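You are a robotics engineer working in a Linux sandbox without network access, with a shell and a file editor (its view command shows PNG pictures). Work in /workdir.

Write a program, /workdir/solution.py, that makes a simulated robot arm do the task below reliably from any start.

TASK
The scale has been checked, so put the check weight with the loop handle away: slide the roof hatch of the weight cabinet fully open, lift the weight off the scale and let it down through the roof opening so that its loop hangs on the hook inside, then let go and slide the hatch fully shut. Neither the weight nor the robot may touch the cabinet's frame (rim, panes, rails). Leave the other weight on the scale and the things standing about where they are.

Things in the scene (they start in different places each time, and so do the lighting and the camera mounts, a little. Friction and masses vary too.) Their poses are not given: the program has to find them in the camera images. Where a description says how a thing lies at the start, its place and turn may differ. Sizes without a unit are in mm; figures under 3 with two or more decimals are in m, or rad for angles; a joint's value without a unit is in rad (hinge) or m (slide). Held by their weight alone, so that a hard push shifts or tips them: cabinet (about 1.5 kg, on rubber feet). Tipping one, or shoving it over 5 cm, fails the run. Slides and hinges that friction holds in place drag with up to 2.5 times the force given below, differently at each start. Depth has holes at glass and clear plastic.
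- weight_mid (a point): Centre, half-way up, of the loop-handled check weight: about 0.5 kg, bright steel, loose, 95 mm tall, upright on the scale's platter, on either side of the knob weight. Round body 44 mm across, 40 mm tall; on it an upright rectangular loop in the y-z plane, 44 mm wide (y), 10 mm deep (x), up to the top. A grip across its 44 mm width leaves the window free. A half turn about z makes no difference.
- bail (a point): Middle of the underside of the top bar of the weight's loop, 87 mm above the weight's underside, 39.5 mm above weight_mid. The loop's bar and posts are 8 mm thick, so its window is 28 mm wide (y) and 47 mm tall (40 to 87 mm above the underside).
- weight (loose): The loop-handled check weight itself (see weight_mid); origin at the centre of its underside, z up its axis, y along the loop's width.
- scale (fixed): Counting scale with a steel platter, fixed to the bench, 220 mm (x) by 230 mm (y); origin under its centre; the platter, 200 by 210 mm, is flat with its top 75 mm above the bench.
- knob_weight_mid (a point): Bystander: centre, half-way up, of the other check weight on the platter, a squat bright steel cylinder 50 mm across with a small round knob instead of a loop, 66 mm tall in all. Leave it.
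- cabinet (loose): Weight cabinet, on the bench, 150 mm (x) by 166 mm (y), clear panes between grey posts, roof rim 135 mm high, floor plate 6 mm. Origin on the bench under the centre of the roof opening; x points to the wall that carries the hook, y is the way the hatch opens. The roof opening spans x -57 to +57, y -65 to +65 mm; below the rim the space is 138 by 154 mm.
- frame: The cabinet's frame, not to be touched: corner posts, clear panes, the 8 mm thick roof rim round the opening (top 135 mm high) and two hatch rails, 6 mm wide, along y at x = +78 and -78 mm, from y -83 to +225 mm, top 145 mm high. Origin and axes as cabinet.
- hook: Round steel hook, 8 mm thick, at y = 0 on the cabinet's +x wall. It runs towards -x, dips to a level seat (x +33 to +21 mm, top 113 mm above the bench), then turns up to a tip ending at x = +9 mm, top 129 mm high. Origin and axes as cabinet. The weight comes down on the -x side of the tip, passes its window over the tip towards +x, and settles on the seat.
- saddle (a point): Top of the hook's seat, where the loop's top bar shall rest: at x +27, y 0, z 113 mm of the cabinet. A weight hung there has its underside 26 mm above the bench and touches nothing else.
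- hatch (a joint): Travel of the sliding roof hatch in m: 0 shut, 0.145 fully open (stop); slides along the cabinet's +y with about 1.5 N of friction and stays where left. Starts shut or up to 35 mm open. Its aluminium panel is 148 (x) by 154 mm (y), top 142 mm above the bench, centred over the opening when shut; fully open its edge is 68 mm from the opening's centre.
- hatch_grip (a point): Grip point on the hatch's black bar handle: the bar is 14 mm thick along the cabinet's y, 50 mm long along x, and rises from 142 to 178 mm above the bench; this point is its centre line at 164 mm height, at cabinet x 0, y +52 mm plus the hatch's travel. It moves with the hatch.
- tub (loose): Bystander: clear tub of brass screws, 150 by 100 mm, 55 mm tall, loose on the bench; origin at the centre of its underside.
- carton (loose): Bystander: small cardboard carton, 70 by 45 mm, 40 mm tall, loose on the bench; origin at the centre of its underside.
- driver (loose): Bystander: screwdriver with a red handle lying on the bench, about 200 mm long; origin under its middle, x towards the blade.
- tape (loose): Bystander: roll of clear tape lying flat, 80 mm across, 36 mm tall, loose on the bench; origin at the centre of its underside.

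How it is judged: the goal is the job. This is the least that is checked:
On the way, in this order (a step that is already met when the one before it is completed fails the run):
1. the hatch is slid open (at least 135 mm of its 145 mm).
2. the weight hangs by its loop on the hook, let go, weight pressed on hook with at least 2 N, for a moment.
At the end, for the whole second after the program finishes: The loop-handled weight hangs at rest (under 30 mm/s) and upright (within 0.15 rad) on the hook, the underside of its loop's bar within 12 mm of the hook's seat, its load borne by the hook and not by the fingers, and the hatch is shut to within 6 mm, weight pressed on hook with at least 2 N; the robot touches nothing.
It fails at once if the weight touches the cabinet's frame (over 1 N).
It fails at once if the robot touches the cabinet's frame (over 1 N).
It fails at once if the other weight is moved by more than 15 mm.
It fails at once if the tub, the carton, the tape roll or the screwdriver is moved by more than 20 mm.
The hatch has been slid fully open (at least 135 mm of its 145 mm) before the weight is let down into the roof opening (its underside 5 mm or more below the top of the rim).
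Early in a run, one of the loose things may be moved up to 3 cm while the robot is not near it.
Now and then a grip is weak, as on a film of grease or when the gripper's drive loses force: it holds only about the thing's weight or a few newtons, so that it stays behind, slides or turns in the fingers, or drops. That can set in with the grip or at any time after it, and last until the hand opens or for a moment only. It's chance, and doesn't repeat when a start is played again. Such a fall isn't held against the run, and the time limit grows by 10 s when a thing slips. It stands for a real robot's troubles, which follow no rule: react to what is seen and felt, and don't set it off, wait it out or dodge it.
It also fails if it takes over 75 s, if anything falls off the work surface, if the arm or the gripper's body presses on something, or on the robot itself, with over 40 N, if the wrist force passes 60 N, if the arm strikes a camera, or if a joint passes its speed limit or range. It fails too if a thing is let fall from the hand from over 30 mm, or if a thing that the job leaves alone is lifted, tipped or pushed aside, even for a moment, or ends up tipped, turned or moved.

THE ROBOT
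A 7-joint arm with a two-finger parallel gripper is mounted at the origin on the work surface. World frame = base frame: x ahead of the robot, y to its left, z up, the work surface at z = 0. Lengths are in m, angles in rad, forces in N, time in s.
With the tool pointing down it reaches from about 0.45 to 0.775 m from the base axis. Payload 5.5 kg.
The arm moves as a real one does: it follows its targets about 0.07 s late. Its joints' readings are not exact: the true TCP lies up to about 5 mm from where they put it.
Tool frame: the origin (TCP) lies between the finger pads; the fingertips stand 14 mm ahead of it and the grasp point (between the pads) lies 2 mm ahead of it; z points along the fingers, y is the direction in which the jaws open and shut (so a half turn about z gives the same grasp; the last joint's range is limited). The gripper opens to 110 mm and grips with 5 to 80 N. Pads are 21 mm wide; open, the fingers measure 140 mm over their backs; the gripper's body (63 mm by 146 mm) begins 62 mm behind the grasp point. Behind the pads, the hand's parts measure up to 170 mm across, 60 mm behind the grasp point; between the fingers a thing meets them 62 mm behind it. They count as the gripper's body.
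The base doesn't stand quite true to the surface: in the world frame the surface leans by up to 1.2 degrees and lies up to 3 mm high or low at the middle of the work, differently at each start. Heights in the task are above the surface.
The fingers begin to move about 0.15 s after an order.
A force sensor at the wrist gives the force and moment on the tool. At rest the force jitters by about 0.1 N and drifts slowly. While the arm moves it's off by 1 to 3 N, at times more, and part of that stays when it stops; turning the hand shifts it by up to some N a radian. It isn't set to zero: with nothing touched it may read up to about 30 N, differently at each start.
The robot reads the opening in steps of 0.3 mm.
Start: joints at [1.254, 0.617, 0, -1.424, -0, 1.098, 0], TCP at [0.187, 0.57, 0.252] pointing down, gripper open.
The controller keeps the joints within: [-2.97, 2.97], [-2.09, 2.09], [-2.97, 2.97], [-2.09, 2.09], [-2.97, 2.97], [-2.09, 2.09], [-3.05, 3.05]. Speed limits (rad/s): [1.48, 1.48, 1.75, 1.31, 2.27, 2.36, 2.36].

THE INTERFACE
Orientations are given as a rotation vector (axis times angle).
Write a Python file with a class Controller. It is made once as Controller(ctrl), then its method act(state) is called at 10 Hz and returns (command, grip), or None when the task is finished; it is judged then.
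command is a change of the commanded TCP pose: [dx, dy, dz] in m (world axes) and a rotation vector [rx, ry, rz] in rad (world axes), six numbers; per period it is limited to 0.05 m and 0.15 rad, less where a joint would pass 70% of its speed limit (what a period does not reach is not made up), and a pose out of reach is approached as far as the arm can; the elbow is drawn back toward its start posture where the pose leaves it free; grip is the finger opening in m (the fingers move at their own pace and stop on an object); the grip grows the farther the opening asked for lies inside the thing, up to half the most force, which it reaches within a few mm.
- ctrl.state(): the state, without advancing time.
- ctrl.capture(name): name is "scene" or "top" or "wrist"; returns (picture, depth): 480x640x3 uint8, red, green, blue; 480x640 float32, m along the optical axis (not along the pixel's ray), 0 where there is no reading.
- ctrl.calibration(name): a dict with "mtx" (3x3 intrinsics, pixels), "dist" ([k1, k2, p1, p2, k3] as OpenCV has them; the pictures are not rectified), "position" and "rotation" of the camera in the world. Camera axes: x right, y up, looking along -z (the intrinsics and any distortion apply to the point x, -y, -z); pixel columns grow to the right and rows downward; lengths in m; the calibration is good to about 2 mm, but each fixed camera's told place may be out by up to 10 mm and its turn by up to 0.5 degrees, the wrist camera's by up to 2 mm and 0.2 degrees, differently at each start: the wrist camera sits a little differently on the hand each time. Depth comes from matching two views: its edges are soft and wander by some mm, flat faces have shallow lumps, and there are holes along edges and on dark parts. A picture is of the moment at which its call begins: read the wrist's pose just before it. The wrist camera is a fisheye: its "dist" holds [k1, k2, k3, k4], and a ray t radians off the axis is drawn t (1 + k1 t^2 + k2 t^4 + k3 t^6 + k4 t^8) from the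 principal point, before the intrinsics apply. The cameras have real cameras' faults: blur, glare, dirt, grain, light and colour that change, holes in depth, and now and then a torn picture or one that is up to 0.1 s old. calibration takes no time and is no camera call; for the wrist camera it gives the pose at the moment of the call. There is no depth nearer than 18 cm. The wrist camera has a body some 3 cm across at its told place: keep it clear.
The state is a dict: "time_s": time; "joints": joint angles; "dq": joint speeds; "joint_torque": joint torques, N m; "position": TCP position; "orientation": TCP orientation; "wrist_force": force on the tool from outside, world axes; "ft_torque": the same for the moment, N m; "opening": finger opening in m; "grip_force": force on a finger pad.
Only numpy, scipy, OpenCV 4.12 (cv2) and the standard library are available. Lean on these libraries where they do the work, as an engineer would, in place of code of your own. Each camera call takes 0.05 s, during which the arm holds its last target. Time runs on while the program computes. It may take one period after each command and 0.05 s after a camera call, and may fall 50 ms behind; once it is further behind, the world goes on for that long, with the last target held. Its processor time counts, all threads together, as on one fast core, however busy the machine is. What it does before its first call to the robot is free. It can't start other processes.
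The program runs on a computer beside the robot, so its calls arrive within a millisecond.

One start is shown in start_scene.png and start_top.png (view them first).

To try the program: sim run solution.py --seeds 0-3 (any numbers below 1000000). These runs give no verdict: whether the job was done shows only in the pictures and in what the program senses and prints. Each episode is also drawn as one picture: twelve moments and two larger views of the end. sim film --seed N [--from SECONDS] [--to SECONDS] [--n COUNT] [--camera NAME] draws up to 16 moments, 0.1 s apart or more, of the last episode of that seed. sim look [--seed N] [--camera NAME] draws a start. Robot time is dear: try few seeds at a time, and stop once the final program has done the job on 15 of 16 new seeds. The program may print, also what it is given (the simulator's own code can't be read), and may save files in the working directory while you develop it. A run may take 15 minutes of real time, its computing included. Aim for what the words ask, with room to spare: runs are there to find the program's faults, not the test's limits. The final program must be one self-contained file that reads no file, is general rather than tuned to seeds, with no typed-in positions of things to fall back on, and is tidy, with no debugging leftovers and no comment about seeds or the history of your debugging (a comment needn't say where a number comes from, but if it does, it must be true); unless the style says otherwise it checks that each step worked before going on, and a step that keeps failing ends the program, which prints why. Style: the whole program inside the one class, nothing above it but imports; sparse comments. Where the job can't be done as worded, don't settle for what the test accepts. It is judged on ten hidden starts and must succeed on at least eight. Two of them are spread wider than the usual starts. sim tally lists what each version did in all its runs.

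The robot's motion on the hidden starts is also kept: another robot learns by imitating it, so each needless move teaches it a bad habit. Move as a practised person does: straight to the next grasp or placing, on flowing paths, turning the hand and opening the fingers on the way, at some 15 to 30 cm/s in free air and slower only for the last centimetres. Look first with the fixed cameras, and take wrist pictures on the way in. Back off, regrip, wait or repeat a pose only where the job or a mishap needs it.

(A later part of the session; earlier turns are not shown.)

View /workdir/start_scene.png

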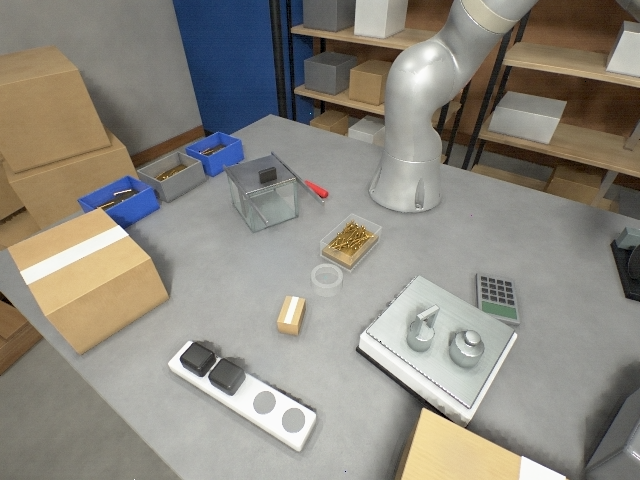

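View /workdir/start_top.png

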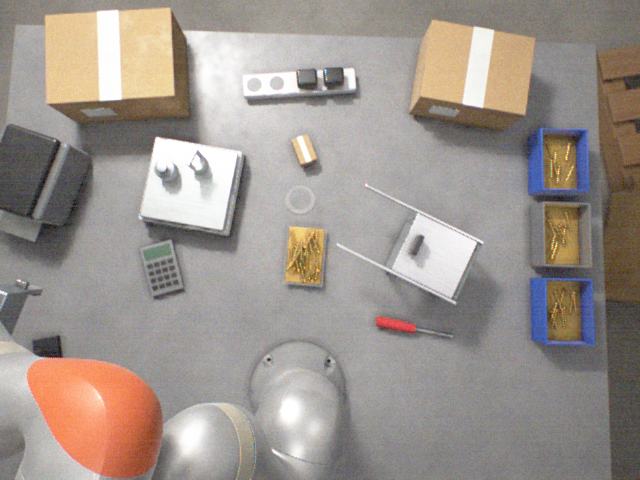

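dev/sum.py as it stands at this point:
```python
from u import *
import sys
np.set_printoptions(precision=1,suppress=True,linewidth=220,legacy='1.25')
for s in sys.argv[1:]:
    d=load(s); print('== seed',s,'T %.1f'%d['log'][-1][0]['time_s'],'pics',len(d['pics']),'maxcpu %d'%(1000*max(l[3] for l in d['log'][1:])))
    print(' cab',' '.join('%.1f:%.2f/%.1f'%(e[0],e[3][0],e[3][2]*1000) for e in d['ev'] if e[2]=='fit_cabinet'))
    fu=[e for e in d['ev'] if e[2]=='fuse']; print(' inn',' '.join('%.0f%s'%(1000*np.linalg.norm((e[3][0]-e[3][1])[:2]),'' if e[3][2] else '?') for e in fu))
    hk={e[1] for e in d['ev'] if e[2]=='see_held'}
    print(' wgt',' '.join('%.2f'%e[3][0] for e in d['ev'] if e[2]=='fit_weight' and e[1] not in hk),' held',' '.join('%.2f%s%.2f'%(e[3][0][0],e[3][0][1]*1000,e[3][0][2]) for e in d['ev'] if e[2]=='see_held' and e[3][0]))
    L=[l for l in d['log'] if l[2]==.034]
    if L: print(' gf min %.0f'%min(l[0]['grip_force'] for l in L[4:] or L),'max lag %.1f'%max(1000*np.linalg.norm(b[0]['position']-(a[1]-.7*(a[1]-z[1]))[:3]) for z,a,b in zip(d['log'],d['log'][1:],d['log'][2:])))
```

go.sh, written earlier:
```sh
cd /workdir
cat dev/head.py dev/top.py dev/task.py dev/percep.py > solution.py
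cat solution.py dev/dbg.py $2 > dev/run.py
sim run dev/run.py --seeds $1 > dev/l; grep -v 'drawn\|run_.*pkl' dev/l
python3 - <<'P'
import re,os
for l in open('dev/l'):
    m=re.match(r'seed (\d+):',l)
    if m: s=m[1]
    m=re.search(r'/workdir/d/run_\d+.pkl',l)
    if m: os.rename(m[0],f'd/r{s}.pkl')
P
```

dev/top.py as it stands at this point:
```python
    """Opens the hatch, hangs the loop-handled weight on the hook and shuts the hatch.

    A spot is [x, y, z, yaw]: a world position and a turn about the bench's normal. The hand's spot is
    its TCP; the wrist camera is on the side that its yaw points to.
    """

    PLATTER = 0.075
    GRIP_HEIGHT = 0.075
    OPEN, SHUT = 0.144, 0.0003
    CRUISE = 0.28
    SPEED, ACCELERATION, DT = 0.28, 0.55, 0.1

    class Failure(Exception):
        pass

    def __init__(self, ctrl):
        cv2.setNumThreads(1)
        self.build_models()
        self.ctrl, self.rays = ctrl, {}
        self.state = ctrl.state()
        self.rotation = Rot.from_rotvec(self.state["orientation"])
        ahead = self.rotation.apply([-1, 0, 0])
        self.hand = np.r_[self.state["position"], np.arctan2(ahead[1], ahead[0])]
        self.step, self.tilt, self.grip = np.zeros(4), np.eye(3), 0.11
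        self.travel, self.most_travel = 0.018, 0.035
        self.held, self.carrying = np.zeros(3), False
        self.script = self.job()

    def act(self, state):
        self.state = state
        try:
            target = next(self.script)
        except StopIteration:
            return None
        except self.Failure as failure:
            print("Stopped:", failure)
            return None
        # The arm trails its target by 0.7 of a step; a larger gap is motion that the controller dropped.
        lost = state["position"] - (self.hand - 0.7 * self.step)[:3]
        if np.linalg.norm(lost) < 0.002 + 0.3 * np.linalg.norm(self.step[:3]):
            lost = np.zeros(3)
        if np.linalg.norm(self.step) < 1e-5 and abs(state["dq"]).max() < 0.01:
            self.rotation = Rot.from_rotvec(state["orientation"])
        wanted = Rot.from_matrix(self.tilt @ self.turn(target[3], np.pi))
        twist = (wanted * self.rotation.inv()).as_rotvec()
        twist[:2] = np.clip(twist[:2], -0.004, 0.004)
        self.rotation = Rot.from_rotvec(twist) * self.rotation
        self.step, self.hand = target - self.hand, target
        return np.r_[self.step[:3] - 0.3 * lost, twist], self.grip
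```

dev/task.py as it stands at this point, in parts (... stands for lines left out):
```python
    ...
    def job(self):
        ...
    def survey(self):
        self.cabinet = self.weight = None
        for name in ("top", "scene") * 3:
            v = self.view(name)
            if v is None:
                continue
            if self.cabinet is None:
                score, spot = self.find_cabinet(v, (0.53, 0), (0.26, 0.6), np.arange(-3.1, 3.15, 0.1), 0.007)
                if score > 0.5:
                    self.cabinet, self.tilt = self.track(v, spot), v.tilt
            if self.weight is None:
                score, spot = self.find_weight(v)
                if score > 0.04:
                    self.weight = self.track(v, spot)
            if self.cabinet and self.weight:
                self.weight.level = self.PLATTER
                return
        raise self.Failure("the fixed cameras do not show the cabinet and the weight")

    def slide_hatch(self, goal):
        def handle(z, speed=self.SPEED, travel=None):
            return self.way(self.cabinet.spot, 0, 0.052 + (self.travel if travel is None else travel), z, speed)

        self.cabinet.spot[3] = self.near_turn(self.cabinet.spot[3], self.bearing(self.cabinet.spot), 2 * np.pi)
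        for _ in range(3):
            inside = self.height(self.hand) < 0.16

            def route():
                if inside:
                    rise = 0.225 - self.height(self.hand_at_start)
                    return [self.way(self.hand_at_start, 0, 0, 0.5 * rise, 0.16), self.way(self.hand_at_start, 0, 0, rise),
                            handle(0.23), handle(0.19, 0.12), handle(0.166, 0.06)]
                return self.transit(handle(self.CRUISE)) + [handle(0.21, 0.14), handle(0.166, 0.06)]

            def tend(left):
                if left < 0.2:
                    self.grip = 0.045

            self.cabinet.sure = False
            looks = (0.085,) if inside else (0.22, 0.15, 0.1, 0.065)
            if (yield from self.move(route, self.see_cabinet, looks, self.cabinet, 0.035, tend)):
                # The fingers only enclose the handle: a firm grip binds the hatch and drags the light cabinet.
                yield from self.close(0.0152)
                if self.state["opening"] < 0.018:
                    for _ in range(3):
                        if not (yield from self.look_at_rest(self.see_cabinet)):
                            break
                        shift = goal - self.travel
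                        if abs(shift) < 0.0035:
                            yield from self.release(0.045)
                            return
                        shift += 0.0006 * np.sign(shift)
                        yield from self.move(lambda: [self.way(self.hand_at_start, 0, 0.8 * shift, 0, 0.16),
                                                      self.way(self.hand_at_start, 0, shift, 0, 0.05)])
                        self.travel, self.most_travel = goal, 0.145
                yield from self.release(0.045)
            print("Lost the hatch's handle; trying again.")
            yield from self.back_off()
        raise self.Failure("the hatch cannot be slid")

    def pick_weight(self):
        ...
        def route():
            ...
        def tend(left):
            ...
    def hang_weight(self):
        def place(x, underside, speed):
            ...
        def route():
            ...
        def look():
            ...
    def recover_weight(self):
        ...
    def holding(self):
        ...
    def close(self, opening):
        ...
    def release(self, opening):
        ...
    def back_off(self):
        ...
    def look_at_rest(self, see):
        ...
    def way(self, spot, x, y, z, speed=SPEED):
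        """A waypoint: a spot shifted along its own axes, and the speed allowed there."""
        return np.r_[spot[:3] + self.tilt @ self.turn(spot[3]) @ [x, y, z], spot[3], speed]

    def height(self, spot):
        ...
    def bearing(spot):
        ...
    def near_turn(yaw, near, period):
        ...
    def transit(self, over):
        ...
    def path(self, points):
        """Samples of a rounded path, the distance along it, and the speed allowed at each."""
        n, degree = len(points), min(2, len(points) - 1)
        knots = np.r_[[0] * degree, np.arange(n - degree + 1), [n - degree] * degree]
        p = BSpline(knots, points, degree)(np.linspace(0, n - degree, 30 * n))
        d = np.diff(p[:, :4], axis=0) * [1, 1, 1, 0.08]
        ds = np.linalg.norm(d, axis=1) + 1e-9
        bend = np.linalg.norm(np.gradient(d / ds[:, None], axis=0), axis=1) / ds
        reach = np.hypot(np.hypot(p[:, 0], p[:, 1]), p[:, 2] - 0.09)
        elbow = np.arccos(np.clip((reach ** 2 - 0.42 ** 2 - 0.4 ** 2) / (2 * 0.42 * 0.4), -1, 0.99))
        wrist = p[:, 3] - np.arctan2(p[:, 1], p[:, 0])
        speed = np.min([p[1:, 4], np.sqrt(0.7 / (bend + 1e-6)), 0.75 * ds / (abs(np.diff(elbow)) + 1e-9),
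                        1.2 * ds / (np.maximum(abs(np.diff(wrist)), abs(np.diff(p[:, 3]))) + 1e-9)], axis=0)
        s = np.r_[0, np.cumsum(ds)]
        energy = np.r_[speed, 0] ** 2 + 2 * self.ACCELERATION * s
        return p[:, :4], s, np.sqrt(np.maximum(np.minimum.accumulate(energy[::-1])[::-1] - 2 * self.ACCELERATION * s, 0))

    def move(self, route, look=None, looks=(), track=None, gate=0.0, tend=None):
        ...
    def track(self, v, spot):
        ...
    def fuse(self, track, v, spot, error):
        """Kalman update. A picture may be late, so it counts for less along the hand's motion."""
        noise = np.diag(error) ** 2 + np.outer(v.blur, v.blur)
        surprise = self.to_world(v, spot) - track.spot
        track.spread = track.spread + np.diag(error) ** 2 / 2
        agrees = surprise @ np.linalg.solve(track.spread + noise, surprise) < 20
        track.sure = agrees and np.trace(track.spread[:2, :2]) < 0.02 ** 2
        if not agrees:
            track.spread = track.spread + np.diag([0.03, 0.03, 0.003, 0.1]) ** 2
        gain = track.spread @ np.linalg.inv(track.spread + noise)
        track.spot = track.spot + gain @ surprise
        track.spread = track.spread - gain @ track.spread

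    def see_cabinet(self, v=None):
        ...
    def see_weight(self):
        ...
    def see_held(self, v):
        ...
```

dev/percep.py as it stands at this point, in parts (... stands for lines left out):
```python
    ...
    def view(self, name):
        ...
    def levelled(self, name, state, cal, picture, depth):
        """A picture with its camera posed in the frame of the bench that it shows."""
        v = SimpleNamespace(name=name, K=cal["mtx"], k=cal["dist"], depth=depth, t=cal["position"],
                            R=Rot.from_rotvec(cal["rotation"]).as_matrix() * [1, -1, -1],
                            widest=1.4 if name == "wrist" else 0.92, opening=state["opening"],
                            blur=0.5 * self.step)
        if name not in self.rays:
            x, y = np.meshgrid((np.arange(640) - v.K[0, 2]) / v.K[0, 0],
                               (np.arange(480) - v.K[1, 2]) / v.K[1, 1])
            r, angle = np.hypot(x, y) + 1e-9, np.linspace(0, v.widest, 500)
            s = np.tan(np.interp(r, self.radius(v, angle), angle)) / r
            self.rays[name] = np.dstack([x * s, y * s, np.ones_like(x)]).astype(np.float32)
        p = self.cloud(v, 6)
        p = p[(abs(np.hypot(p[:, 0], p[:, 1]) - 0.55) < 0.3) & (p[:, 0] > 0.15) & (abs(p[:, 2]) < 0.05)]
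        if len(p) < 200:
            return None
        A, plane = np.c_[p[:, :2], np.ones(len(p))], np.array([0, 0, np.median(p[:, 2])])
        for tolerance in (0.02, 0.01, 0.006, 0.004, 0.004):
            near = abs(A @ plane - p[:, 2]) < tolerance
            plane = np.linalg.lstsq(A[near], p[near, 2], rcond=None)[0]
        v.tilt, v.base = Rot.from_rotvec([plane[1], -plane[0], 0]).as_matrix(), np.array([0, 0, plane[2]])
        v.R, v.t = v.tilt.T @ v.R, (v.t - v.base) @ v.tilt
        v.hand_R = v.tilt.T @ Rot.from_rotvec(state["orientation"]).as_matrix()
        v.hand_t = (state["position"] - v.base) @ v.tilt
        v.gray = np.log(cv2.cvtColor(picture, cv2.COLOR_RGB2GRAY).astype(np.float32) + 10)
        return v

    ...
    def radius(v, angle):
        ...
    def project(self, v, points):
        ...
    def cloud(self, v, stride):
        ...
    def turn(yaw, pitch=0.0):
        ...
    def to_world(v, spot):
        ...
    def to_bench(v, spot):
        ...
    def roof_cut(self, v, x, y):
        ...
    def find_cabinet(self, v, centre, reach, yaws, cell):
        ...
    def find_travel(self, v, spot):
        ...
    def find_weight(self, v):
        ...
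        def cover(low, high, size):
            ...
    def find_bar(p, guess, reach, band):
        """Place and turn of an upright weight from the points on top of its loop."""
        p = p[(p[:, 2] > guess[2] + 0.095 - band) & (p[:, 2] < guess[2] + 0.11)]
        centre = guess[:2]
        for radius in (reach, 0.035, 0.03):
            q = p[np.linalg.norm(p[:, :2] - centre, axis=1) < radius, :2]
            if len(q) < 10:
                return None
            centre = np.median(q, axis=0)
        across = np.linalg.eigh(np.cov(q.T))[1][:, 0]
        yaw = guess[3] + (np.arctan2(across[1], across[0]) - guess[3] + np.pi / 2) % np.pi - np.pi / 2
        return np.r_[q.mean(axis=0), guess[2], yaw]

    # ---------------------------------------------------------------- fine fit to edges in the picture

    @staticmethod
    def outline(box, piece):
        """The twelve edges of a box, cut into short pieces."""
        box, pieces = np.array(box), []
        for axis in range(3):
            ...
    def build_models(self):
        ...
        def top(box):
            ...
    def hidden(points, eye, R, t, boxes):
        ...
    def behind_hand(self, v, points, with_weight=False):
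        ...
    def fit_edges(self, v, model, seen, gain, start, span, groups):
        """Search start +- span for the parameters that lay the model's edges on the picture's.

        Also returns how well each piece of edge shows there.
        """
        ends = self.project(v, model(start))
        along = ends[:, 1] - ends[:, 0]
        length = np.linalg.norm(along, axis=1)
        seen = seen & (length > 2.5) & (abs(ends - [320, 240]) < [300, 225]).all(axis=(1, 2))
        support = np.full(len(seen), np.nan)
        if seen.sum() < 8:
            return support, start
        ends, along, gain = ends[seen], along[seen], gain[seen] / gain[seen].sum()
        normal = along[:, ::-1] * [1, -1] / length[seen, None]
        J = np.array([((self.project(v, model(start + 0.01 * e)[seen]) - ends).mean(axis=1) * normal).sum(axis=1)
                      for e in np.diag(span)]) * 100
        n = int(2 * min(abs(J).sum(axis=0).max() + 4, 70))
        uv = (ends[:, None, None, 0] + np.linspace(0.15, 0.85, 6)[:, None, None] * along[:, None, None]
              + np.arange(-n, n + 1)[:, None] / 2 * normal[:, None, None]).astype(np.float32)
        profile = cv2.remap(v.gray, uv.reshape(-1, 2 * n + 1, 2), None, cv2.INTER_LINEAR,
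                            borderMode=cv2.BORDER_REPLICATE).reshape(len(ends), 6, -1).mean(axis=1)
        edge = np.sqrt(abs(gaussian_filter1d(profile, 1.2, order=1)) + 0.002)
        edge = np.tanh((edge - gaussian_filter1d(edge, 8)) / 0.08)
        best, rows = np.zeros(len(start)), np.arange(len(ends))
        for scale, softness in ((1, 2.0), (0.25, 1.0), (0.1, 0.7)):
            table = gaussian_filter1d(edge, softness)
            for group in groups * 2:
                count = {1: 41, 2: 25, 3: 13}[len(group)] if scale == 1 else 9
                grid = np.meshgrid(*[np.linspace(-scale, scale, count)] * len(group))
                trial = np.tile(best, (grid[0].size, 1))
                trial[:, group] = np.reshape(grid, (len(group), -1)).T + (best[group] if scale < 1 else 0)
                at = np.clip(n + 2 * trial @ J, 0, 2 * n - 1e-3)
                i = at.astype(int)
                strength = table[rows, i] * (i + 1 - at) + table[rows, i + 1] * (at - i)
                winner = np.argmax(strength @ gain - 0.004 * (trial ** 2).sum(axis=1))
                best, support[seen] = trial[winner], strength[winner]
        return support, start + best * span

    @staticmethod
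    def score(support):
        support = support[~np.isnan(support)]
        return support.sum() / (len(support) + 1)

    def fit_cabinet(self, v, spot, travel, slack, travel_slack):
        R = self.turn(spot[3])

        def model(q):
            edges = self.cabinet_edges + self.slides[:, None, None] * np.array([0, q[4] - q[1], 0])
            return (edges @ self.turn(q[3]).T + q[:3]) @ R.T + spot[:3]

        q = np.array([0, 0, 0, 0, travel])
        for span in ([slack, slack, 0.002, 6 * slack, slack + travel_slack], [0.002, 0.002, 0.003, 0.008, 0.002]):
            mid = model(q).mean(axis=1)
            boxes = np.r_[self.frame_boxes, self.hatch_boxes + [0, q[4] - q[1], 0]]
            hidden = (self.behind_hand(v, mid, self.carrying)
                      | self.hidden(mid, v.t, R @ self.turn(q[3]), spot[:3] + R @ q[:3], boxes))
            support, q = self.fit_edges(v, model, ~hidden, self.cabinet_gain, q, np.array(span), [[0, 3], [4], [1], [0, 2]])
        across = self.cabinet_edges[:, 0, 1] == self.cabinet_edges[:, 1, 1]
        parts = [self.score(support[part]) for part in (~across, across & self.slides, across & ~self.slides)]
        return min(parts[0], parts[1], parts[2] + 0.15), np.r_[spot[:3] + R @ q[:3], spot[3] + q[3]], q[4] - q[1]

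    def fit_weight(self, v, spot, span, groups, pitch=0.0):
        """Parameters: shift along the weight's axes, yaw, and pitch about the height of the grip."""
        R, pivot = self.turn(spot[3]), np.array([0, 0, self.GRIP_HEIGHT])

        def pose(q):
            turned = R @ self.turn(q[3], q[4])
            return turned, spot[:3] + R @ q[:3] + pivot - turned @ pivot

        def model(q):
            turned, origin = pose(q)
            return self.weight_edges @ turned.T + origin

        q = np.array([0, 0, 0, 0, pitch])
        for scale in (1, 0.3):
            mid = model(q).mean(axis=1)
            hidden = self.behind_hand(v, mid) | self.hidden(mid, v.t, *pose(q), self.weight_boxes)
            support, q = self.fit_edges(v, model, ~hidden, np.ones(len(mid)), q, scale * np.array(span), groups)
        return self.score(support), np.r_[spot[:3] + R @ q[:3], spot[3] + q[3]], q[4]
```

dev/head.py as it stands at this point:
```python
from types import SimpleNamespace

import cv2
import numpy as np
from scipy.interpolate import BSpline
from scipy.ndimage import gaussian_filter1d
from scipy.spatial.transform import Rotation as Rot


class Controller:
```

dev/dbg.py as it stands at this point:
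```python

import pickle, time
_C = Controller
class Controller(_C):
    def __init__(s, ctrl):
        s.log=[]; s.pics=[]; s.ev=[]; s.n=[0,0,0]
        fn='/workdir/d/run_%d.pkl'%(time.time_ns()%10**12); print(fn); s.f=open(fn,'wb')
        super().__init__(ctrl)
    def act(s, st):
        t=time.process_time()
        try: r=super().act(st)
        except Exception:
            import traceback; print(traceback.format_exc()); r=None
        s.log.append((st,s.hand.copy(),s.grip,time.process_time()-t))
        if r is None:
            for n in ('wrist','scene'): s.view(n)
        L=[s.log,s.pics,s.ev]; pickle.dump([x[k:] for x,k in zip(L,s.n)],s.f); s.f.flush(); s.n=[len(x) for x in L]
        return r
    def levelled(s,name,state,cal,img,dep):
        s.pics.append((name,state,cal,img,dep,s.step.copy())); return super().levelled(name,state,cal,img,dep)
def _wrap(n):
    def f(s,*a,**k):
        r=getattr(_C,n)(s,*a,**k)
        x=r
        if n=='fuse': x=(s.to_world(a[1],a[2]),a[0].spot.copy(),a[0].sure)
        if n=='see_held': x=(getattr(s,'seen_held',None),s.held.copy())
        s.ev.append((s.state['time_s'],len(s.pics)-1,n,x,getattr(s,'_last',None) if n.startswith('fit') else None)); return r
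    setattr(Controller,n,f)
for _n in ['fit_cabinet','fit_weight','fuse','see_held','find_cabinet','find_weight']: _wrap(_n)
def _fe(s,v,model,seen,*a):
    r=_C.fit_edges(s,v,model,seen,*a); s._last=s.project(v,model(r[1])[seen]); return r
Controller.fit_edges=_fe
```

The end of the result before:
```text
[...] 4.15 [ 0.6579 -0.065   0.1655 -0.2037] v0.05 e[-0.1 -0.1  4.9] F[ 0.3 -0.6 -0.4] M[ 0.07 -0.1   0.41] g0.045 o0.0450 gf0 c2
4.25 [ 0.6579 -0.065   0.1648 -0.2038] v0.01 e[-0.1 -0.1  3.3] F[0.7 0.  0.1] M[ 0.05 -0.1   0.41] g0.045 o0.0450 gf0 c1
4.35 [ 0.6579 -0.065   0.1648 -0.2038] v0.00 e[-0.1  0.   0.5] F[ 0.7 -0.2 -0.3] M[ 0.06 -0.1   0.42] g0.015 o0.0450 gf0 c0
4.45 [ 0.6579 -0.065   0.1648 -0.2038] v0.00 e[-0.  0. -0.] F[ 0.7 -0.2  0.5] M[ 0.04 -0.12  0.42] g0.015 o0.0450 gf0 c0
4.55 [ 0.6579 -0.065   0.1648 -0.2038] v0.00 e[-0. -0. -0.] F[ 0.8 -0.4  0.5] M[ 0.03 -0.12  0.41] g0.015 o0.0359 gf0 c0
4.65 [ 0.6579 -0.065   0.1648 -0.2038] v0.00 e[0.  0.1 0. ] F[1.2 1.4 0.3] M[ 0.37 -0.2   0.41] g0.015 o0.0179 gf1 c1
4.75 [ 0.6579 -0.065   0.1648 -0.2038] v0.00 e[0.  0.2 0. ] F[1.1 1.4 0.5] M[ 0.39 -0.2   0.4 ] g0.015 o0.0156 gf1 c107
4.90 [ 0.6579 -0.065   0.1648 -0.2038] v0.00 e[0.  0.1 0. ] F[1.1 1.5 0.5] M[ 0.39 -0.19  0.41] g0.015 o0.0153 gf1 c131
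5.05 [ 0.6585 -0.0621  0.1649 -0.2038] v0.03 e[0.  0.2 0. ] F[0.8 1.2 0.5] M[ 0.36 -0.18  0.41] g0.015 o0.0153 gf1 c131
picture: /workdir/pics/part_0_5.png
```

```bash
cd /workdir; cat > dev/top.py <<'E'
    """Opens the hatch, hangs the loop-handled weight on the hook and shuts the hatch.

    A spot is [x, y, z, yaw]: a world position and a turn about the bench's normal. The hand's spot is
    its TCP; the wrist camera is on the side that its yaw points to. The job is one generator that
    yields the hand's next spot each period.
    """

    PLATTER, GRIP_HEIGHT, CRUISE = 0.075, 0.075, 0.275
    OPEN, SHUT = 0.144, 0.0003
    SHAFT, SEAT = -0.025, 0.027  # the weight's x in the cabinet on the way down, and on the hook
    SPEED, ACCELERATION, DT = 0.28, 0.55, 0.1

    class Failure(Exception):
        pass

    def __init__(self, ctrl):
        cv2.setNumThreads(1)
        self.build_models()
        self.ctrl, self.rays, self.forces = ctrl, {}, []
        self.state = ctrl.state()
        self.rotation = Rot.from_rotvec(self.state["orientation"])
        ahead = self.rotation.apply([-1, 0, 0])
        self.hand = np.r_[self.state["position"], np.arctan2(ahead[1], ahead[0])]
        self.step, self.tilt, self.grip = np.zeros(4), np.eye(3), 0.11
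        self.cabinet = self.weight = self.held = self.home = None
        self.travel, self.travel_error, self.most_travel = 0.018, 0.008, 0.035
        self.script = self.job()

    def act(self, state):
        self.state = state
        self.forces.append(state["wrist_force"])
        try:
            target = next(self.script)
        except StopIteration:
            return None
        except self.Failure as failure:
            print("Stopped:", failure)
            return None
        # The arm trails its target by 0.7 of a step; a larger gap is motion that the controller dropped.
        dropped = (self.hand - 0.7 * self.step)[:3] - state["position"]
        if np.linalg.norm(dropped) < 0.002 + 0.3 * np.linalg.norm(self.step[:3]):
            dropped = np.zeros(3)
        if np.linalg.norm(self.step) < 1e-5 and abs(state["dq"]).max() < 0.01:
            self.rotation = Rot.from_rotvec(state["orientation"])
        twist = (Rot.from_matrix(self.tilt @ self.turn(target[3], np.pi)) * self.rotation.inv()).as_rotvec()
        twist = np.clip(twist, [-0.004, -0.004, -0.14], [0.004, 0.004, 0.14])
        self.rotation = Rot.from_rotvec(twist) * self.rotation
        self.step, self.hand = target - self.hand, target
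        return np.r_[self.step[:3] + 0.3 * dropped, twist], self.grip

E
cat > dev/task.py <<'E'
    # ---------------------------------------------------------------- the job

    def job(self):
        self.survey()
        yield from self.slide_hatch(self.OPEN)
        for _ in range(5):
            if (yield from self.pick_weight()) and (yield from self.hang_weight()):
                break
            if (yield from self.find_weight_again()):
                break
            if self.travel < 0.138:
                yield from self.slide_hatch(self.OPEN)
        else:
            raise self.Failure("the weight could not be brought to the hook in five tries")
        yield from self.slide_hatch(self.SHUT)
        yield from self.shift(0, 0, 0.045)

    def survey(self):
        for name in ("top", "scene") * 3:
            v = self.view(name)
            if v is None:
                continue
            if self.cabinet is None:
                score, spot = self.find_cabinet(v, (0.53, 0), (0.26, 0.6), np.arange(-3.1, 3.15, 0.1), 0.007)
                if score > 0.55:
                    spot[3] = self.near_turn(spot[3], self.bearing(spot), 2 * np.pi)
                    self.cabinet, self.tilt = self.track(v, spot), v.tilt
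            if self.weight is None:
                score, spot = self.find_weight(v)
                if score > 0.04:
                    self.weight = self.track(v, spot)
            if self.cabinet and self.weight:
                return
        raise self.Failure("the fixed cameras do not show the cabinet and the weight")

    def slide_hatch(self, goal):
        def handle(z, speed=self.SPEED):
            return self.way(self.cabinet.spot, 0, 0.052 + self.travel, z, speed)

        def route():
            if self.height(self.start) < 0.16:
                return self.rise(0.225) + [handle(0.23), handle(0.19, 0.12), handle(0.166, 0.06)]
            return self.transit(handle(self.CRUISE)) + [handle(0.21, 0.16), handle(0.166, 0.07)]

        def tend(left):
            if left < 0.25 and self.height(self.start) > 0.16:
                self.grip = 0.08

        for _ in range(3):
            self.cabinet.sure = False
            looks = (0.075,) if self.height(self.hand) < 0.16 else (0.19, 0.12, 0.07, 0.003)
            if (yield from self.move(route, self.see_cabinet, looks, self.cabinet, 0.035, tend)):
                done = yield from self.push_handle(goal)
                yield from self.release(0.07 if goal == self.OPEN else 0.045)
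                if done:
                    return
            print("The hatch is not where it should be; trying again.")
            yield from self.back_off(self.CRUISE)
            self.travel_error = 0.008
            yield from self.look_at_rest(self.see_cabinet)
        raise self.Failure("the hatch cannot be slid")

    def push_handle(self, goal):
        # The fingers only enclose the handle: a firm grip binds the hatch and drags the light cabinet.
        yield from self.close(0.0152)
        for _ in range(4):
            self.travel_error = 0.0012
            if self.state["opening"] > 0.018 or not (yield from self.look_at_rest(self.see_cabinet)):
                break
            way = goal - self.travel
            if abs(way) < 0.003:
                return True
            way += 0.0006 * np.sign(way)
            yield from self.move(lambda: [self.way(self.start, 0, 0.85 * way, 0, 0.18),
                                          self.way(self.start, 0, way, 0, 0.05)])
            self.travel, self.most_travel = goal, 0.145
        return False

    def pick_weight(self):
        w = self.weight
        inside = self.over_opening(w.spot)
        # Near the bench the loop is taken higher up, to keep the gripper's body above the rails.
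        extra = 0.015 if w.level < 0.03 else 0.0
        middle = self.cabinet.spot[3] if inside else (self.bearing(w.spot) + self.cabinet.spot[3]) / 2
        w.spot[3], w.sure = self.near_turn(w.spot[3], middle, np.pi), False

        def route():
            top = max(self.CRUISE - w.level, 0.2)
            return self.transit(self.way(w.spot, 0, 0, top)) + [
                self.way(w.spot, 0, 0, top - 0.07, 0.15), self.way(w.spot, 0, 0, self.GRIP_HEIGHT + 0.002 + extra, 0.07)]

        def tend(left):
            self.grip = 0.06 if extra else 0.07
            if extra and w.sure and not self.fingers_clear_frame(w.spot):
                raise self.Failure("the weight stands too near the frame to be gripped")

        gate = 0.1 if extra else 0.042
        if not (yield from self.move(route, self.see_weight, gate + np.array([0.15, 0.09, 0.055, 0.03]), w, gate, tend)):
            print("The weight is not where it was seen.")
            return False
        yield from self.close(0.034)
        if not self.holding():
            print("The fingers missed the weight.")
            return False
        if self.home is None:
            self.home = w.spot.copy()
        self.held = SimpleNamespace(x=0.0, y=0.0, z=-extra, pitch=0.0, slid=0.0, seen=None)
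        self.see_held(self.view("wrist"))
        return True

    def carry(self, spot, x, underside, speed, arm=0.0):
        """The waypoint that puts the held weight at x of spot, reckoned at arm below the grip."""
        h = self.held
        return self.way(spot, x - h.x + arm * np.sin(h.pitch), 0, underside + self.GRIP_HEIGHT + 0.002 - h.z, speed)

    def shaft(self, underside, speed):
        return self.carry(self.cabinet.spot, self.SHAFT, underside, speed, 0.055)

    def over_hook(self, x, underside, speed):
        return self.carry(self.cabinet.spot, x, underside, speed, -0.012)

    def hang_weight(self):
        inside, picked, trouble = self.over_opening(self.hand), self.hand.copy(), None

        def route():
            if inside:
                lead = [self.way(self.start, 0, 0, 0.004, 0.04), self.shaft(0.012, 0.06), self.shaft(0.035, 0.08)]
            else:
                lead = self.transit(self.shaft(0.21, self.SPEED)) + [self.shaft(0.15, 0.15), self.shaft(0.075, 0.12)]
            return lead + [self.shaft(0.056, 0.08), self.over_hook(-0.01, 0.056, 0.08),
                           self.over_hook(0.015, 0.055, 0.08), self.over_hook(self.SEAT, 0.054, 0.06),
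                           self.over_hook(self.SEAT, 0.042, 0.06), self.over_hook(self.SEAT, 0.03, 0.035)]

        def look():
            v = self.view("wrist")
            self.see_held(v)
            if self.over_opening(self.hand, 0.06) and self.height(self.hand) > 0.21:
                self.see_cabinet(v)

        def tend(left):
            nonlocal trouble
            push = self.forces[-1] - np.median(self.forces[-9:-1], axis=0)
            near_start = not inside and np.linalg.norm((self.hand - picked)[:2]) < 0.08 and left > 0.3
            if not self.holding():
                trouble = "dropped"
            elif abs(self.held.pitch) > 0.15:
                trouble = "turned in the fingers"
            elif near_start and (self.state["grip_force"] < 15 or self.held.slid > 0.005):
                trouble = "is sliding in the fingers"
            elif left < 0.02 and push[2] > 5:
                trouble = "seated"
            elif left < (0.07 if inside else 0.15) and (np.linalg.norm(push[:2]) > 5.5 or push[2] > 8):
                trouble = "met something"
            return trouble

        self.cabinet.sure, self.start = inside, picked
        length = self.path(self.waypoints(route))[1][-1]
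        looks = (0.075, 0.028) if inside else (length - 0.1, 0.25, 0.22, 0.19, 0.09, 0.028)
        arrived = yield from self.move(route, look, looks, self.cabinet, 0.165, tend)
        if trouble == "seated" or (arrived and (yield from self.lower_until_borne())):
            self.held = None
            yield from self.release(0.064)
            return True
        print("The weight " + (trouble or "could not be lined up with the hook") + ".")
        yield from self.put_back()
        return False

    def lower_until_borne(self):
        loaded = np.median(self.forces[-8:], axis=0)[2]
        for _ in range(14):
            yield self.way(self.hand, 0, 0, -0.0008)[:4]
            if not self.holding():
                break
            if self.forces[-1][2] - loaded > 3.2:
                return True
        return False

    def put_back(self):
        """Stand a badly held weight on the scale again, where it can be gripped afresh."""
        inside = self.over_opening(self.hand) and self.height(self.hand) < 0.24
        spot = np.r_[self.home[:3], self.near_turn(self.home[3], self.hand[3], np.pi)]

        def way_out():
            lead = [self.shaft(0.2, 0.15)]
            if self.height(self.start) < 0.16 and self.in_cabinet(self.start)[0] > self.SHAFT + 0.008:
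                x = self.in_cabinet(self.start)[0] + self.held.x
                lead = [self.over_hook(x, 0.056, 0.05), self.shaft(0.056, 0.06), self.shaft(0.075, 0.08)] + lead
            return lead

        def way_home():
            near = np.linalg.norm((self.start - spot)[:2]) < 0.01
            return ([] if near else self.transit(self.carry(spot, 0, 0.21 - self.PLATTER, self.SPEED))) + [
                self.carry(spot, 0, min(0.04, self.height(self.start) - 0.15), 0.12), self.carry(spot, 0, 0.005, 0.04)]

        def tend(left):
            return not self.holding() or (left < 0.04 and self.forces[-1][2] - np.median(self.forces[-9:], axis=0)[2] > 4)

        def look():
            self.see_held(self.view("wrist"))

        if inside and self.holding():
            yield from self.move(way_out, tend=lambda left: not self.holding())
        if self.holding():
            if (yield from self.move(way_home, look, (0.2, 0.05), tend=tend)):
                yield from self.lower_until_borne()
        self.held = None
        yield from self.release(0.06)

    def find_weight_again(self):
        """Look for the weight from above. Returns True if it has come to hang on the hook."""
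        self.held = None
        if self.state["opening"] < 0.055:
            yield from self.release(0.06)
        yield from self.back_off(0.31)
        self.grip = 0.11
        start = self.weight.spot if self.home is None else self.home
        for share in (None, 0.0, 0.5, 1.0):
            if share is not None:
                place = np.r_[start[:2] + share * (self.cabinet.spot - start)[:2], self.cabinet.spot[2:]]
                yield from self.move(lambda: self.transit(self.way(place, -0.04, 0, 0.34)))
            for _ in range(2):
                yield self.hand
                yield self.hand
                v = self.view("wrist")
                spot = None if v is None else self.find_standing(v)
                if spot is None:
                    continue
                self.weight, self.travel_error = self.track(v, spot), 0.008
                self.see_cabinet(v)
                x, y, z = self.in_cabinet(self.weight.spot)
                return abs(x - self.SEAT) < 0.012 and abs(y) < 0.016 and abs(z - 0.026) < 0.007
        raise self.Failure("the weight is nowhere to be seen standing upright")

    # ---------------------------------------------------------------- hand and arm

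    def holding(self):
        return 0.04 < self.state["opening"] < 0.05

    def close(self, opening):
        self.grip = opening
        for tick in range(10):
            before = self.state["opening"]
            yield self.hand
            now = self.state["opening"]
            if tick >= 2 and (self.state["grip_force"] > 30 or before - now < 0.001 or now < opening + 0.001):
                return

    def release(self, opening):
        clear = min(self.state["opening"] + 0.006, opening - 0.001)
        self.grip = opening
        for _ in range(10):
            yield self.hand
            if self.state["opening"] > clear:
                return

    def shift(self, x, y, z):
        yield from self.move(lambda: [self.way(self.start, x, y, z, 0.2)])

    def back_off(self, height):
        if height - self.height(self.hand) > 0.01:
            yield from self.shift(0, 0, height - self.height(self.hand))

    def look_at_rest(self, see):
        if np.linalg.norm(self.step) > 0.0005:
            yield self.hand
        for _ in range(3):
            if see():
                return True
            yield self.hand
        return False

    def way(self, spot, x, y, z, speed=SPEED):
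        """A waypoint: a spot shifted along its own axes, and the speed allowed there."""
        return np.r_[spot[:3] + self.tilt @ self.turn(spot[3]) @ [x, y, z], spot[3], speed]

    def in_cabinet(self, spot):
        return (spot[:3] - self.cabinet.spot[:3]) @ self.tilt @ self.turn(self.cabinet.spot[3])

    def height(self, spot):
        return self.in_cabinet(spot)[2]

    def over_opening(self, spot, margin=0.0):
        return (abs(self.in_cabinet(spot)[:2]) < np.array([0.057, 0.065]) + margin).all()

    def fingers_clear_frame(self, spot):
        rim = [self.way(spot, x, y, 0) for x in (-0.013, 0.013) for y in np.linspace(-0.046, 0.046, 7)]
        if self.over_opening(spot):
            return self.in_cabinet(spot)[0] < -0.003 and all(self.over_opening(p, -0.003) for p in rim)
        return all((abs(self.in_cabinet(p)[:2] - [0, 0.071]) > [0.092, 0.165]).any() for p in rim)

    @staticmethod
    def bearing(spot):
        return np.arctan2(spot[1], spot[0])

    @staticmethod
    def near_turn(yaw, near, period):
        return near + (yaw - near + period / 2) % period - period / 2

    def rise(self, height):
        up = height - self.height(self.start)
        return [self.way(self.start, 0, 0, max(0.5 * up, up - 0.06), 0.2), self.way(self.start, 0, 0, up)]

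    def transit(self, over):
        """Waypoints up from a low start and across to a point, keeping away from the robot's base."""
        low = self.height(self.start) < self.height(over) - 0.045
        points = self.rise(self.height(over)) if low else []
        first = points[-1] if low else np.r_[self.start, self.SPEED]
        least = min(0.52, np.hypot(*first[:2]), np.hypot(*over[:2]))
        for share in (0.25, 0.75):
            p = first + share * (over - first)
            p[:2] *= max(1, least / np.hypot(*p[:2]))
            points.append(p)
        return points + [over]

    def waypoints(self, route):
        points = np.array(route())
        return np.r_[[np.r_[self.start, points[0, 4]]], points]

    def path(self, points):
        """Samples of a rounded path, the distance along it, and the speed allowed at each."""
        n, degree = len(points), min(2, len(points) - 1)
        knots = np.r_[[0] * degree, np.arange(n - degree + 1), [n - degree] * degree]
        p = BSpline(knots, points, degree)(np.linspace(0, n - degree, 30 * n))
        d = np.diff(p[:, :4], axis=0) * [1, 1, 1, 0.08]
        ds = np.linalg.norm(d, axis=1) + 1e-9
        bend = np.linalg.norm(np.gradient(d / ds[:, None], axis=0), axis=1) / ds
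        # Elbow and last joint, from the links' lengths, to stay within the joints' speeds.
        reach = np.hypot(np.hypot(p[:, 0], p[:, 1]), p[:, 2] - 0.09)
        elbow = np.arccos(np.clip((reach ** 2 - 0.42 ** 2 - 0.4 ** 2) / (2 * 0.42 * 0.4), -1, 0.99))
        swivel = np.maximum(abs(np.diff(p[:, 3] - np.arctan2(p[:, 1], p[:, 0]))), abs(np.diff(p[:, 3])))
        speed = np.min([p[1:, 4], np.sqrt(0.7 / (bend + 1e-6)), 0.75 * ds / (abs(np.diff(elbow)) + 1e-9),
                        1.2 * ds / (swivel + 1e-9)], axis=0)
        s = np.r_[0, np.cumsum(ds)]
        braking = 2 * self.ACCELERATION * s
        square = np.minimum.accumulate((np.r_[speed, 0] ** 2 + braking)[::-1])[::-1] - braking
        return p[:, :4], s, np.sqrt(np.maximum(square, 0))

    def move(self, route, look=None, looks=(), track=None, gate=0.0, tend=None):
        """Follow route(), which may change as look() is called at the distances to go given in looks.

        The last stretch, gate, is travelled only while track is sure. tend(left) may stop the move.
        Returns whether the hand arrived.
        """
        self.start, looks = self.hand.copy(), list(looks)
        points = wanted = self.waypoints(route)
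        index, speed, patience = 0.0, 0.0, 8
        while True:
            change = (wanted - points) * 0.6
            points = points + change / max(1, abs(change[-1, :3]).max() / 0.01, abs(change[-1, 3]) / 0.06)
            p, s, limit = self.path(points)
            samples = np.arange(len(s))
            at = np.interp(index, samples, s)
            wait = track is not None and (not track.sure or abs(wanted - points)[-1, :3].max() > 0.004)
            stop = max(s[-1] - gate, at) if wait else s[-1]
            for _ in range(10):
                speed = min(speed + self.ACCELERATION * self.DT / 10, max(np.interp(at, s, limit), 0.01),
                            np.sqrt(4 * self.ACCELERATION * (stop - at)))
                at = min(at + speed * self.DT / 10, stop)
            index, left = np.interp(at, s, samples), s[-1] - at
            yield np.array([np.interp(index, samples, column) for column in p.T])
            if tend and tend(left):
                if speed > 0.13:
                    yield self.hand + 0.5 * self.step
                return False
            due = bool(looks) and left < looks[0]
            looks = [d for d in looks if d <= left]
            if not due and track is not None and not track.sure and left < gate + 0.025:
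                due, patience = True, patience - 1
                if patience < 0:
                    return False
            if due:
                look()
            wanted = self.waypoints(route)
            if left < 0.0003 and (track is None or track.sure) and abs(wanted - points)[-1, :3].max() < 0.001:
                return True

    # ---------------------------------------------------------------- estimates

    def track(self, v, spot):
        return SimpleNamespace(spot=self.to_world(v, spot), level=spot[2], sure=False, seen=False,
                               spread=np.diag([0.03, 0.03, 0.02, 0.2]) ** 2)

    def fuse(self, track, v, spot, error):
        """Kalman update. A picture may be late, so it counts for less along the hand's motion.

        The track is sure when a wrist picture has confirmed an earlier one.
        """
        noise = np.diag(error) ** 2 + np.outer(v.blur, v.blur)
        surprise = self.to_world(v, spot) - track.spot
        spread = track.spread + np.diag(error) ** 2 / 2
        agrees = surprise @ np.linalg.solve(spread + noise, surprise) < 20
        track.sure, track.seen = agrees and track.seen, True
        if not agrees:
            spread = spread + np.diag([0.03, 0.03, 0.003, 0.1]) ** 2
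        gain = spread @ np.linalg.inv(spread + noise)
        track.spot, track.spread = track.spot + gain @ surprise, spread - gain @ spread

    def see_cabinet(self, v=None):
        v, c = v or self.view("wrist"), self.cabinet
        if v is None:
            return False
        guess, blur = self.to_bench(v, c.spot) * [1, 1, 0, 1], np.linalg.norm(v.blur[:2])
        known, score = self.travel_error < 0.004, 0
        if c.seen and known:
            slack = min(0.004 + blur + np.sqrt(np.trace(c.spread[:2, :2])), 0.012)
            score, spot, travel = self.fit_cabinet(v, guess, self.travel, slack, slack, 0.003 + blur / 4)
        if score < 0.33:
            _, rough = self.find_cabinet(v, guess[:2] + 0.06 * self.turn(guess[3])[:2, 1], (0.055, 0.055),
                                         guess[3] + np.linspace(-0.2, 0.2, 11), 0.005)
            if known:
                score, spot, travel = self.fit_cabinet(v, rough, self.travel, 0.011, 0.025, 0.004)
            else:
                score, spot, travel = self.fit_cabinet(v, rough, self.find_travel(v, rough) + 0.004, 0.011, 0.012, 0.014)
            if score < 0.4:
                c.sure = False
                return False
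        error = 0.0005 + blur / 2
        share = self.travel_error ** 2 / (self.travel_error ** 2 + error ** 2)
        self.travel += (share if known else 1) * (travel - self.travel)
        self.travel_error = max(self.travel_error * np.sqrt(1 - share), 0.0008)
        if self.held is None:
            self.tilt = v.tilt
        self.fuse(c, v, spot, np.array([0.001, 0.001, 0.0015, 0.005]) * np.clip(0.7 / score, 1, 1.5))
        return True

    def see_weight(self):
        v, w = self.view("wrist"), self.weight
        if v is None:
            return
        guess = self.to_bench(v, w.spot)
        guess[2] = w.level
        points = self.cloud(v, 1)
        rough = self.find_bar(points, guess, 0.06 if w.level == self.PLATTER else 0.03, 0.01)
        if rough is not None and not self.stands_at(points, rough):
            rough = None
        score, spot, _ = self.fit_weight(v, guess if rough is None else rough, 0,
                                         [0.004, 0.007, 0, 0.12, 0], [[0, 1, 3]])
        if score > 0.38:
            self.fuse(w, v, spot, np.array([0.001, 0.001, 0.001, 0.04]))
        elif rough is not None:
            self.fuse(w, v, rough, np.array([0.003, 0.003, 0.001, 0.06]))
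        elif self.body_share(points, guess) < 0.6:
            w.sure = False

    def see_held(self, v):
        """Follow the weight in the fingers: first its place, then how it slides and turns from there."""
        if v is None:
            return
        h, yaw = self.held, np.arctan2(-v.hand_R[1, 0], -v.hand_R[0, 0])
        R = self.turn(yaw)
        guess = np.r_[v.hand_t + R @ [h.x, h.y, h.z - self.GRIP_HEIGHT - 0.002], yaw]
        if h.seen is None:
            h.seen, spot, _ = self.fit_weight(v, guess, 0, [0.004, 0.003, 0, 0, 0], [[0, 1]])
            if h.seen > 0.35:
                h.x, h.y = ((spot - guess)[:3] @ R)[:2]
            return
        same = self.fit_weight(v, guess, h.pitch, [0, 0.001, 0.0015, 0, 0.02], [[2, 4], [1]])[0]
        if same < 0.75 * h.seen:
            lower = guess - [0, 0, 0.011, 0]
            score, spot, pitch = self.fit_weight(v, lower, h.pitch, [0, 0.001, 0.014, 0, 0.25], [[2, 4], [1]])
            if score > max(same + 0.12, 0.35):
                slid = guess[2] - spot[2]
                h.z, h.slid, h.pitch = h.z - slid, h.slid + slid, pitch

E
python3 - <<'E'
s=open('/workdir/dev/percep.py').read()
s=s.replace("""        v = SimpleNamespace(name=name, K=cal["mtx"], k=cal["dist"], depth=depth, t=cal["position"],
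                            R=Rot.from_rotvec(cal["rotation"]).as_matrix() * [1, -1, -1],
                            widest=1.4 if name == "wrist" else 0.92, opening=state["opening"],
                            blur=0.5 * self.step)
""","""        step = self.step * (name == "wrist")
        late = 0.12 * step[:3]  # the exposure's middle comes a little after the pose is read
        v = SimpleNamespace(name=name, K=cal["mtx"], k=cal["dist"], depth=depth, t=cal["position"] + late,
                            R=Rot.from_rotvec(cal["rotation"]).as_matrix() * [1, -1, -1],
                            widest=1.4 if name == "wrist" else 0.92, opening=state["opening"], blur=0.4 * step)
""").replace('(state["position"] - v.base)','(state["position"] + late - v.base)')
s=s.replace("""    # ---------------------------------------------------------------- fine fit""","""    def body_share(self, points, spot):
        \"\"\"The share of the depth points over a standing weight's body that lie on its top.\"\"\"
        p = (points[(abs(points[:, :2] - spot[:2]) < 0.02).all(axis=1)] - spot[:3]) @ self.turn(spot[3])
        p = p[(np.hypot(p[:, 0], p[:, 1]) < 0.018) & (abs(p[:, 0]) > 0.008) & (p[:, 2] < 0.11)]
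        return (abs(p[:, 2] - 0.04) < 0.005).sum() / (len(p) + 8)

    def stands_at(self, points, spot):
        p = (points[(abs(points[:, :2] - spot[:2]) < 0.04).all(axis=1)] - spot[:3]) @ self.turn(spot[3])
        bar = p[(abs(p[:, 2] - 0.095) < 0.007) & (np.hypot(p[:, 0], p[:, 1]) < 0.033)]
        return (len(bar) > 15 and bar[:, 0].std() < 0.006 and 0.008 < bar[:, 1].std() < 0.016
                and self.body_share(points, spot) > 0.4)

    def find_standing(self, v):
        \"\"\"An upright weight on whatever it has fallen on: a thin bar 55 mm above a round top.\"\"\"
        p = self.cloud(v, 1)
        p = p[(abs(p[:, :2] - v.t[:2]) < 0.25).all(axis=1) & (p[:, 2] > 0.025) & (p[:, 2] < 0.25)]
        cell, corner = 0.004, v.t[:2] - 0.25
        cube = np.zeros((126, 126, 63), np.float32)
        cube[tuple(((p - np.r_[corner, 0]) / cell).astype(int).T)] = 1
        cube = maximum_filter(cube, (1, 1, 3))
        bar, body, around = (uniform_filter(cube, (n, n, 1)) for n in (5, 11, 17))
        score = np.minimum(bar, 0.6)[:, :, 14:] * np.minimum(body, 0.4)[:, :, :-14] * (around < 0.22)[:, :, 14:]
        for _ in range(12):
            i, j, k = np.unravel_index(np.argmax(score), score.shape)
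            score[max(i - 5, 0):i + 6, max(j - 5, 0):j + 6, max(k - 3, 0):k + 4] = 0
            spot = self.find_bar(p, np.r_[corner + cell * np.array([i, j]), cell * k - 0.038, 0], 0.025, 0.014)
            if spot is not None:
                top = p[(np.linalg.norm(p[:, :2] - spot[:2], axis=1) < 0.02) & (abs(p[:, 2] - spot[2] - 0.095) < 0.014)]
                if len(top) > 10:
                    spot[2] = np.percentile(top[:, 2], 70) - 0.095
                    if self.stands_at(p, spot):
                        return spot
        return None

    # ---------------------------------------------------------------- fine fit""")
s=s.replace("p = p[(p[:, 2] > guess[2] + 0.095 - band) & (p[:, 2] < guess[2] + 0.11)]","p = p[abs(p[:, 2] - guess[2] - 0.095) < band]")
s=s.replace("""                count = {1: 41, 2: 25, 3: 13}[len(group)] if scale == 1 else 9
                grid = np.meshgrid(*[np.linspace(-scale, scale, count)] * len(group))
""","""                counts = np.clip(abs(J[group]).max(axis=1) * scale / 1.5, 3, 6 if len(group) == 3 else 24).astype(int)
                grid = np.meshgrid(*[np.linspace(-scale, scale, 2 * count + 1) for count in counts])
""").replace("for group in groups * 2:","for group in groups * (1 if len(groups) == 1 else 2):")
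a=s.index("    def fit_cabinet"); b=s.index("    def fit_weight")
s=s[:a]+'''    def fit_cabinet(self, v, spot, travel, slack_x, slack_y, slack_travel):
        """Parameters: shift along the cabinet's axes, yaw, and the hatch's travel."""
        R = self.turn(spot[3])

        def model(q):
            edges = self.cabinet_edges + self.slides[:, None, None] * np.array([0, q[4], 0])
            return (edges @ self.turn(q[3]).T + q[:3]) @ R.T + spot[:3]

        q = np.array([0, 0, 0, 0, travel])
        for span in ([slack_x, slack_y, 0.002, 6 * slack_x, slack_travel], [0.002, 0.0015, 0.003, 0.008, 0.001]):
            mid = model(q).mean(axis=1)
            boxes = np.r_[self.frame_boxes, self.hatch_boxes + [0, q[4], 0]]
            hidden = (self.behind_hand(v, mid, self.held is not None)
                      | self.hidden(mid, v.t, R @ self.turn(q[3]), spot[:3] + R @ q[:3], boxes))
            support, q = self.fit_edges(v, model, ~hidden, self.cabinet_gain, q, np.array(span), [[0, 3], [1, 4], [0, 2]])
        across = self.cabinet_edges[:, 0, 1] == self.cabinet_edges[:, 1, 1]
        score = min(self.score(support[~across]), self.score(support[across & self.slides]),
                    self.score(support[across & ~self.slides]) + 0.15)
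        return score, np.r_[spot[:3] + R @ q[:3], spot[3] + q[3]], q[4]

'''+s[b:]
s=s.replace("def fit_weight(self, v, spot, span, groups, pitch=0.0):","def fit_weight(self, v, spot, pitch, span, groups):")
open('/workdir/dev/percep.py','w').write(s)
E
sed -i 's/import gaussian_filter1d/import gaussian_filter1d, maximum_filter, uniform_filter/' dev/head.py
sed -i "s/x=(getattr(s,'seen_held',None),s.held.copy())/x=dict(vars(s.held))/; s/'find_weight'\]/'find_weight','find_standing']/" dev/dbg.py
python3 - <<'E'
s=open('/workdir/dev/sum.py').read()
a=s.index("' held',"); b=s.index("\n",a)
s=s[:a]+"""' held',' '.join('%.2f'%e[3][0] for e in d['ev'] if e[2]=='fit_weight' and e[1] in hk),{tuple(round(float(e[3][k]*1000),1) for k in ('x','y','z','pitch')) for e in d['ev'] if e[2]=='see_held'})
    L=d['log']; I=[k for k,l in enumerate(L) if l[2]==.064]
    if I:
        i=I[0]; c=[e for e in fu if e[0]<L[i][0]['time_s']][-1][3][1]; print(' contact %.1f'%(1000*(L[i][1][2]-c[2])-103),'dFz %.1f'%(L[i][0]['wrist_force'][2]-L[i-5][0]['wrist_force'][2]),'cab drift',1000*(fu[-1][3][1]-[e for e in fu if e[0]<5.2][-1][3][1]))"""+s[b:]
open('/workdir/dev/sum.py','w').write(s)
E
bash dev/go.sh 4-7; python3 dev/sum.py 4 5 6 7
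```

```text
seed 4: ran (15.0 s)
  peaks (forces smoothed over 0.04 s; joint_speed as a share of its limit): {'wrist_N': 6.41, 'joint_speed': 0.34}
  printed:
    The hatch is not where it should be; trying again.
    The hatch is not where it should be; trying again.
    The hatch is not where it should be; trying again.
    Stopped: the hatch cannot be slid
seed 5: stopped at 20.10 s: the program stopped with an error, or used up its computing time (20.1 s)
  peaks (forces smoothed over 0.04 s; joint_speed as a share of its limit): {'wrist_N': 9.62, 'joint_speed': 0.62}
  printed:
    Traceback (most recent call last):
      File "/workdir/dev/run.py", line 846, in act
        L=[s.log,s.pics,s.ev]; pickle.dump([x[k:] for x,k in zip(L,s.n)],s.f); s.f.flush(); s.n=[len(x) for x in L]
                               ~~~~~~~~~~~^^^^^^^^^^^^^^^^^^^^^^^^^^^^^^^^^^^
    OSError: [Errno 27] File too large
    The hatch is not where it should be; trying again.
seed 6: ran (22.41 s, 0.06 s of it while the program computed)
  peaks (forces smoothed over 0.04 s; joint_speed as a share of its limit): {'wrist_N': 13.57, 'joint_speed': 0.43}
  printed:
seed 7: ran (24.4 s, 0.05 s of it while the program computed)
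  peaks (forces smoothed over 0.04 s; joint_speed as a share of its limit): {'wrist_N': 15.96, 'joint_speed': 0.56}
  printed:
4 run
== seed 4 T 13.6 pics 26 maxcpu 140
 cab 3.0:0.28/23.0 3.3:0.60/33.1 3.6:0.61/15.9 3.8:0.59/16.0 4.3:0.53/14.5 5.0:0.28/14.2 5.0:0.29/14.3 5.2:0.26/13.9 5.2:0.26/14.1 5.3:0.27/14.4 5.3:0.26/14.5 6.7:0.73/32.4 6.8:0.73/32.4 7.2:0.69/32.3 7.8:0.54/32.6 8.4:0.29/32.7 8.4:0.29/32.7 8.6:0.28/32.7 8.6:0.26/32.5 8.8:0.27/32.5 8.8:0.28/32.7 10.1:0.75/32.7 10.2:0.71/32.9 10.7:0.72/32.9 11.2:0.54/32.9 11.9:0.31/33.1 11.9:0.29/32.9 12.1:0.29/33.1 12.1:0.28/33.0 12.2:0.29/33.1 12.2:0.28/32.7 13.6:0.73/32.9
 inn 0? 0? 0 1 0? 0 0 1 0 0 0 0 0
 wgt   held  set()
== seed 5 T 19.9 pics 31 maxcpu 127
 cab 2.9:0.48/17.7 3.1:0.31/16.5 3.5:0.77/16.8 4.1:0.08/17.4 4.1:0.04/13.8 4.2:0.05/18.6 4.2:0.09/13.3 4.4:0.05/18.1 4.4:0.07/18.0 4.5:0.08/18.7 4.5:0.05/16.9 4.7:0.06/18.6 4.7:0.04/16.0 4.8:0.08/18.7 4.8:0.07/14.0 5.0:0.06/19.0 5.0:0.03/14.4 5.2:0.04/19.1 5.2:0.06/14.4 5.3:0.06/18.7 5.3:0.04/16.2 6.5:0.82/17.8 6.6:0.70/17.2 6.8:0.70/16.6 7.4:0.70/16.9 8.0:0.79/17.5 8.6:0.64/18.0 9.8:0.52/143.8 15.7:0.60/141.6 15.9:0.69/143.7 16.2:0.69/143.7
 inn 1? 0 0? 0 1 0 1 0 1 1? 1 0 0 1 1 0
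 wgt 0.46 0.65 0.62 0.67  held 0.45 0.48 0.45 0.52 0.50 0.52 0.46 {(2.4, -0.3, -0.0, 0.0)}
 contact 3.3 dFz 4.4 cab drift [-25.7  10.5  -0.2  -2.4]
 gf min 40 max lag 2.2
== seed 6 T 21.0 pics 23 maxcpu 145
 cab 3.1:0.22/1.2 3.5:0.45/-0.2 3.8:0.16/-3.1 3.8:0.41/-1.4 4.4:0.15/-4.9 4.4:0.43/-0.1 5.0:0.62/5.8 6.4:0.46/144.8 12.4:0.31/144.5 12.4:0.29/144.8 12.7:0.49/144.4 12.9:0.53/145.7 17.6:0.45/145.4 18.8:0.52/145.0 20.2:0.62/1.1
 inn 0? 0 1 3 1 0? 1 1 0 2 0 3 0 0
 wgt 0.35 0.40 0.52 0.57  held 0.61 0.64 0.62 0.66 0.70 0.51 0.46 0.45 {(0.1, -0.2, -0.0, 0.0)}
 contact -2.0 dFz 13.9 cab drift [-1.1 -2.2 -0.8 -0.2]
 gf min 40 max lag 1.8
== seed 7 T 23.0 pics 23 maxcpu 93
 cab 3.4:0.53/29.5 3.8:0.59/28.7 4.1:0.77/27.6 4.8:0.62/28.0 5.3:0.52/27.9 6.5:0.60/144.4 14.4:0.47/142.2 14.7:0.69/145.0 14.9:0.73/145.5 19.6:0.59/144.5 20.8:0.60/144.8 22.1:0.56/1.8
 inn 0? 0 0 1 0 0 0? 2 0 0 2 1 0 3 1 0
 wgt 0.29 0.46 0.59 0.59  held 0.52 0.63 0.54 0.55 0.56 0.43 0.34 0.32 {(-0.3, 1.0, -0.0, 0.0)}
 contact -1.2 dFz 15.6 cab drift [-0.7  0.1  0.  -0.6]
 gf min 40 max lag 1.8
```

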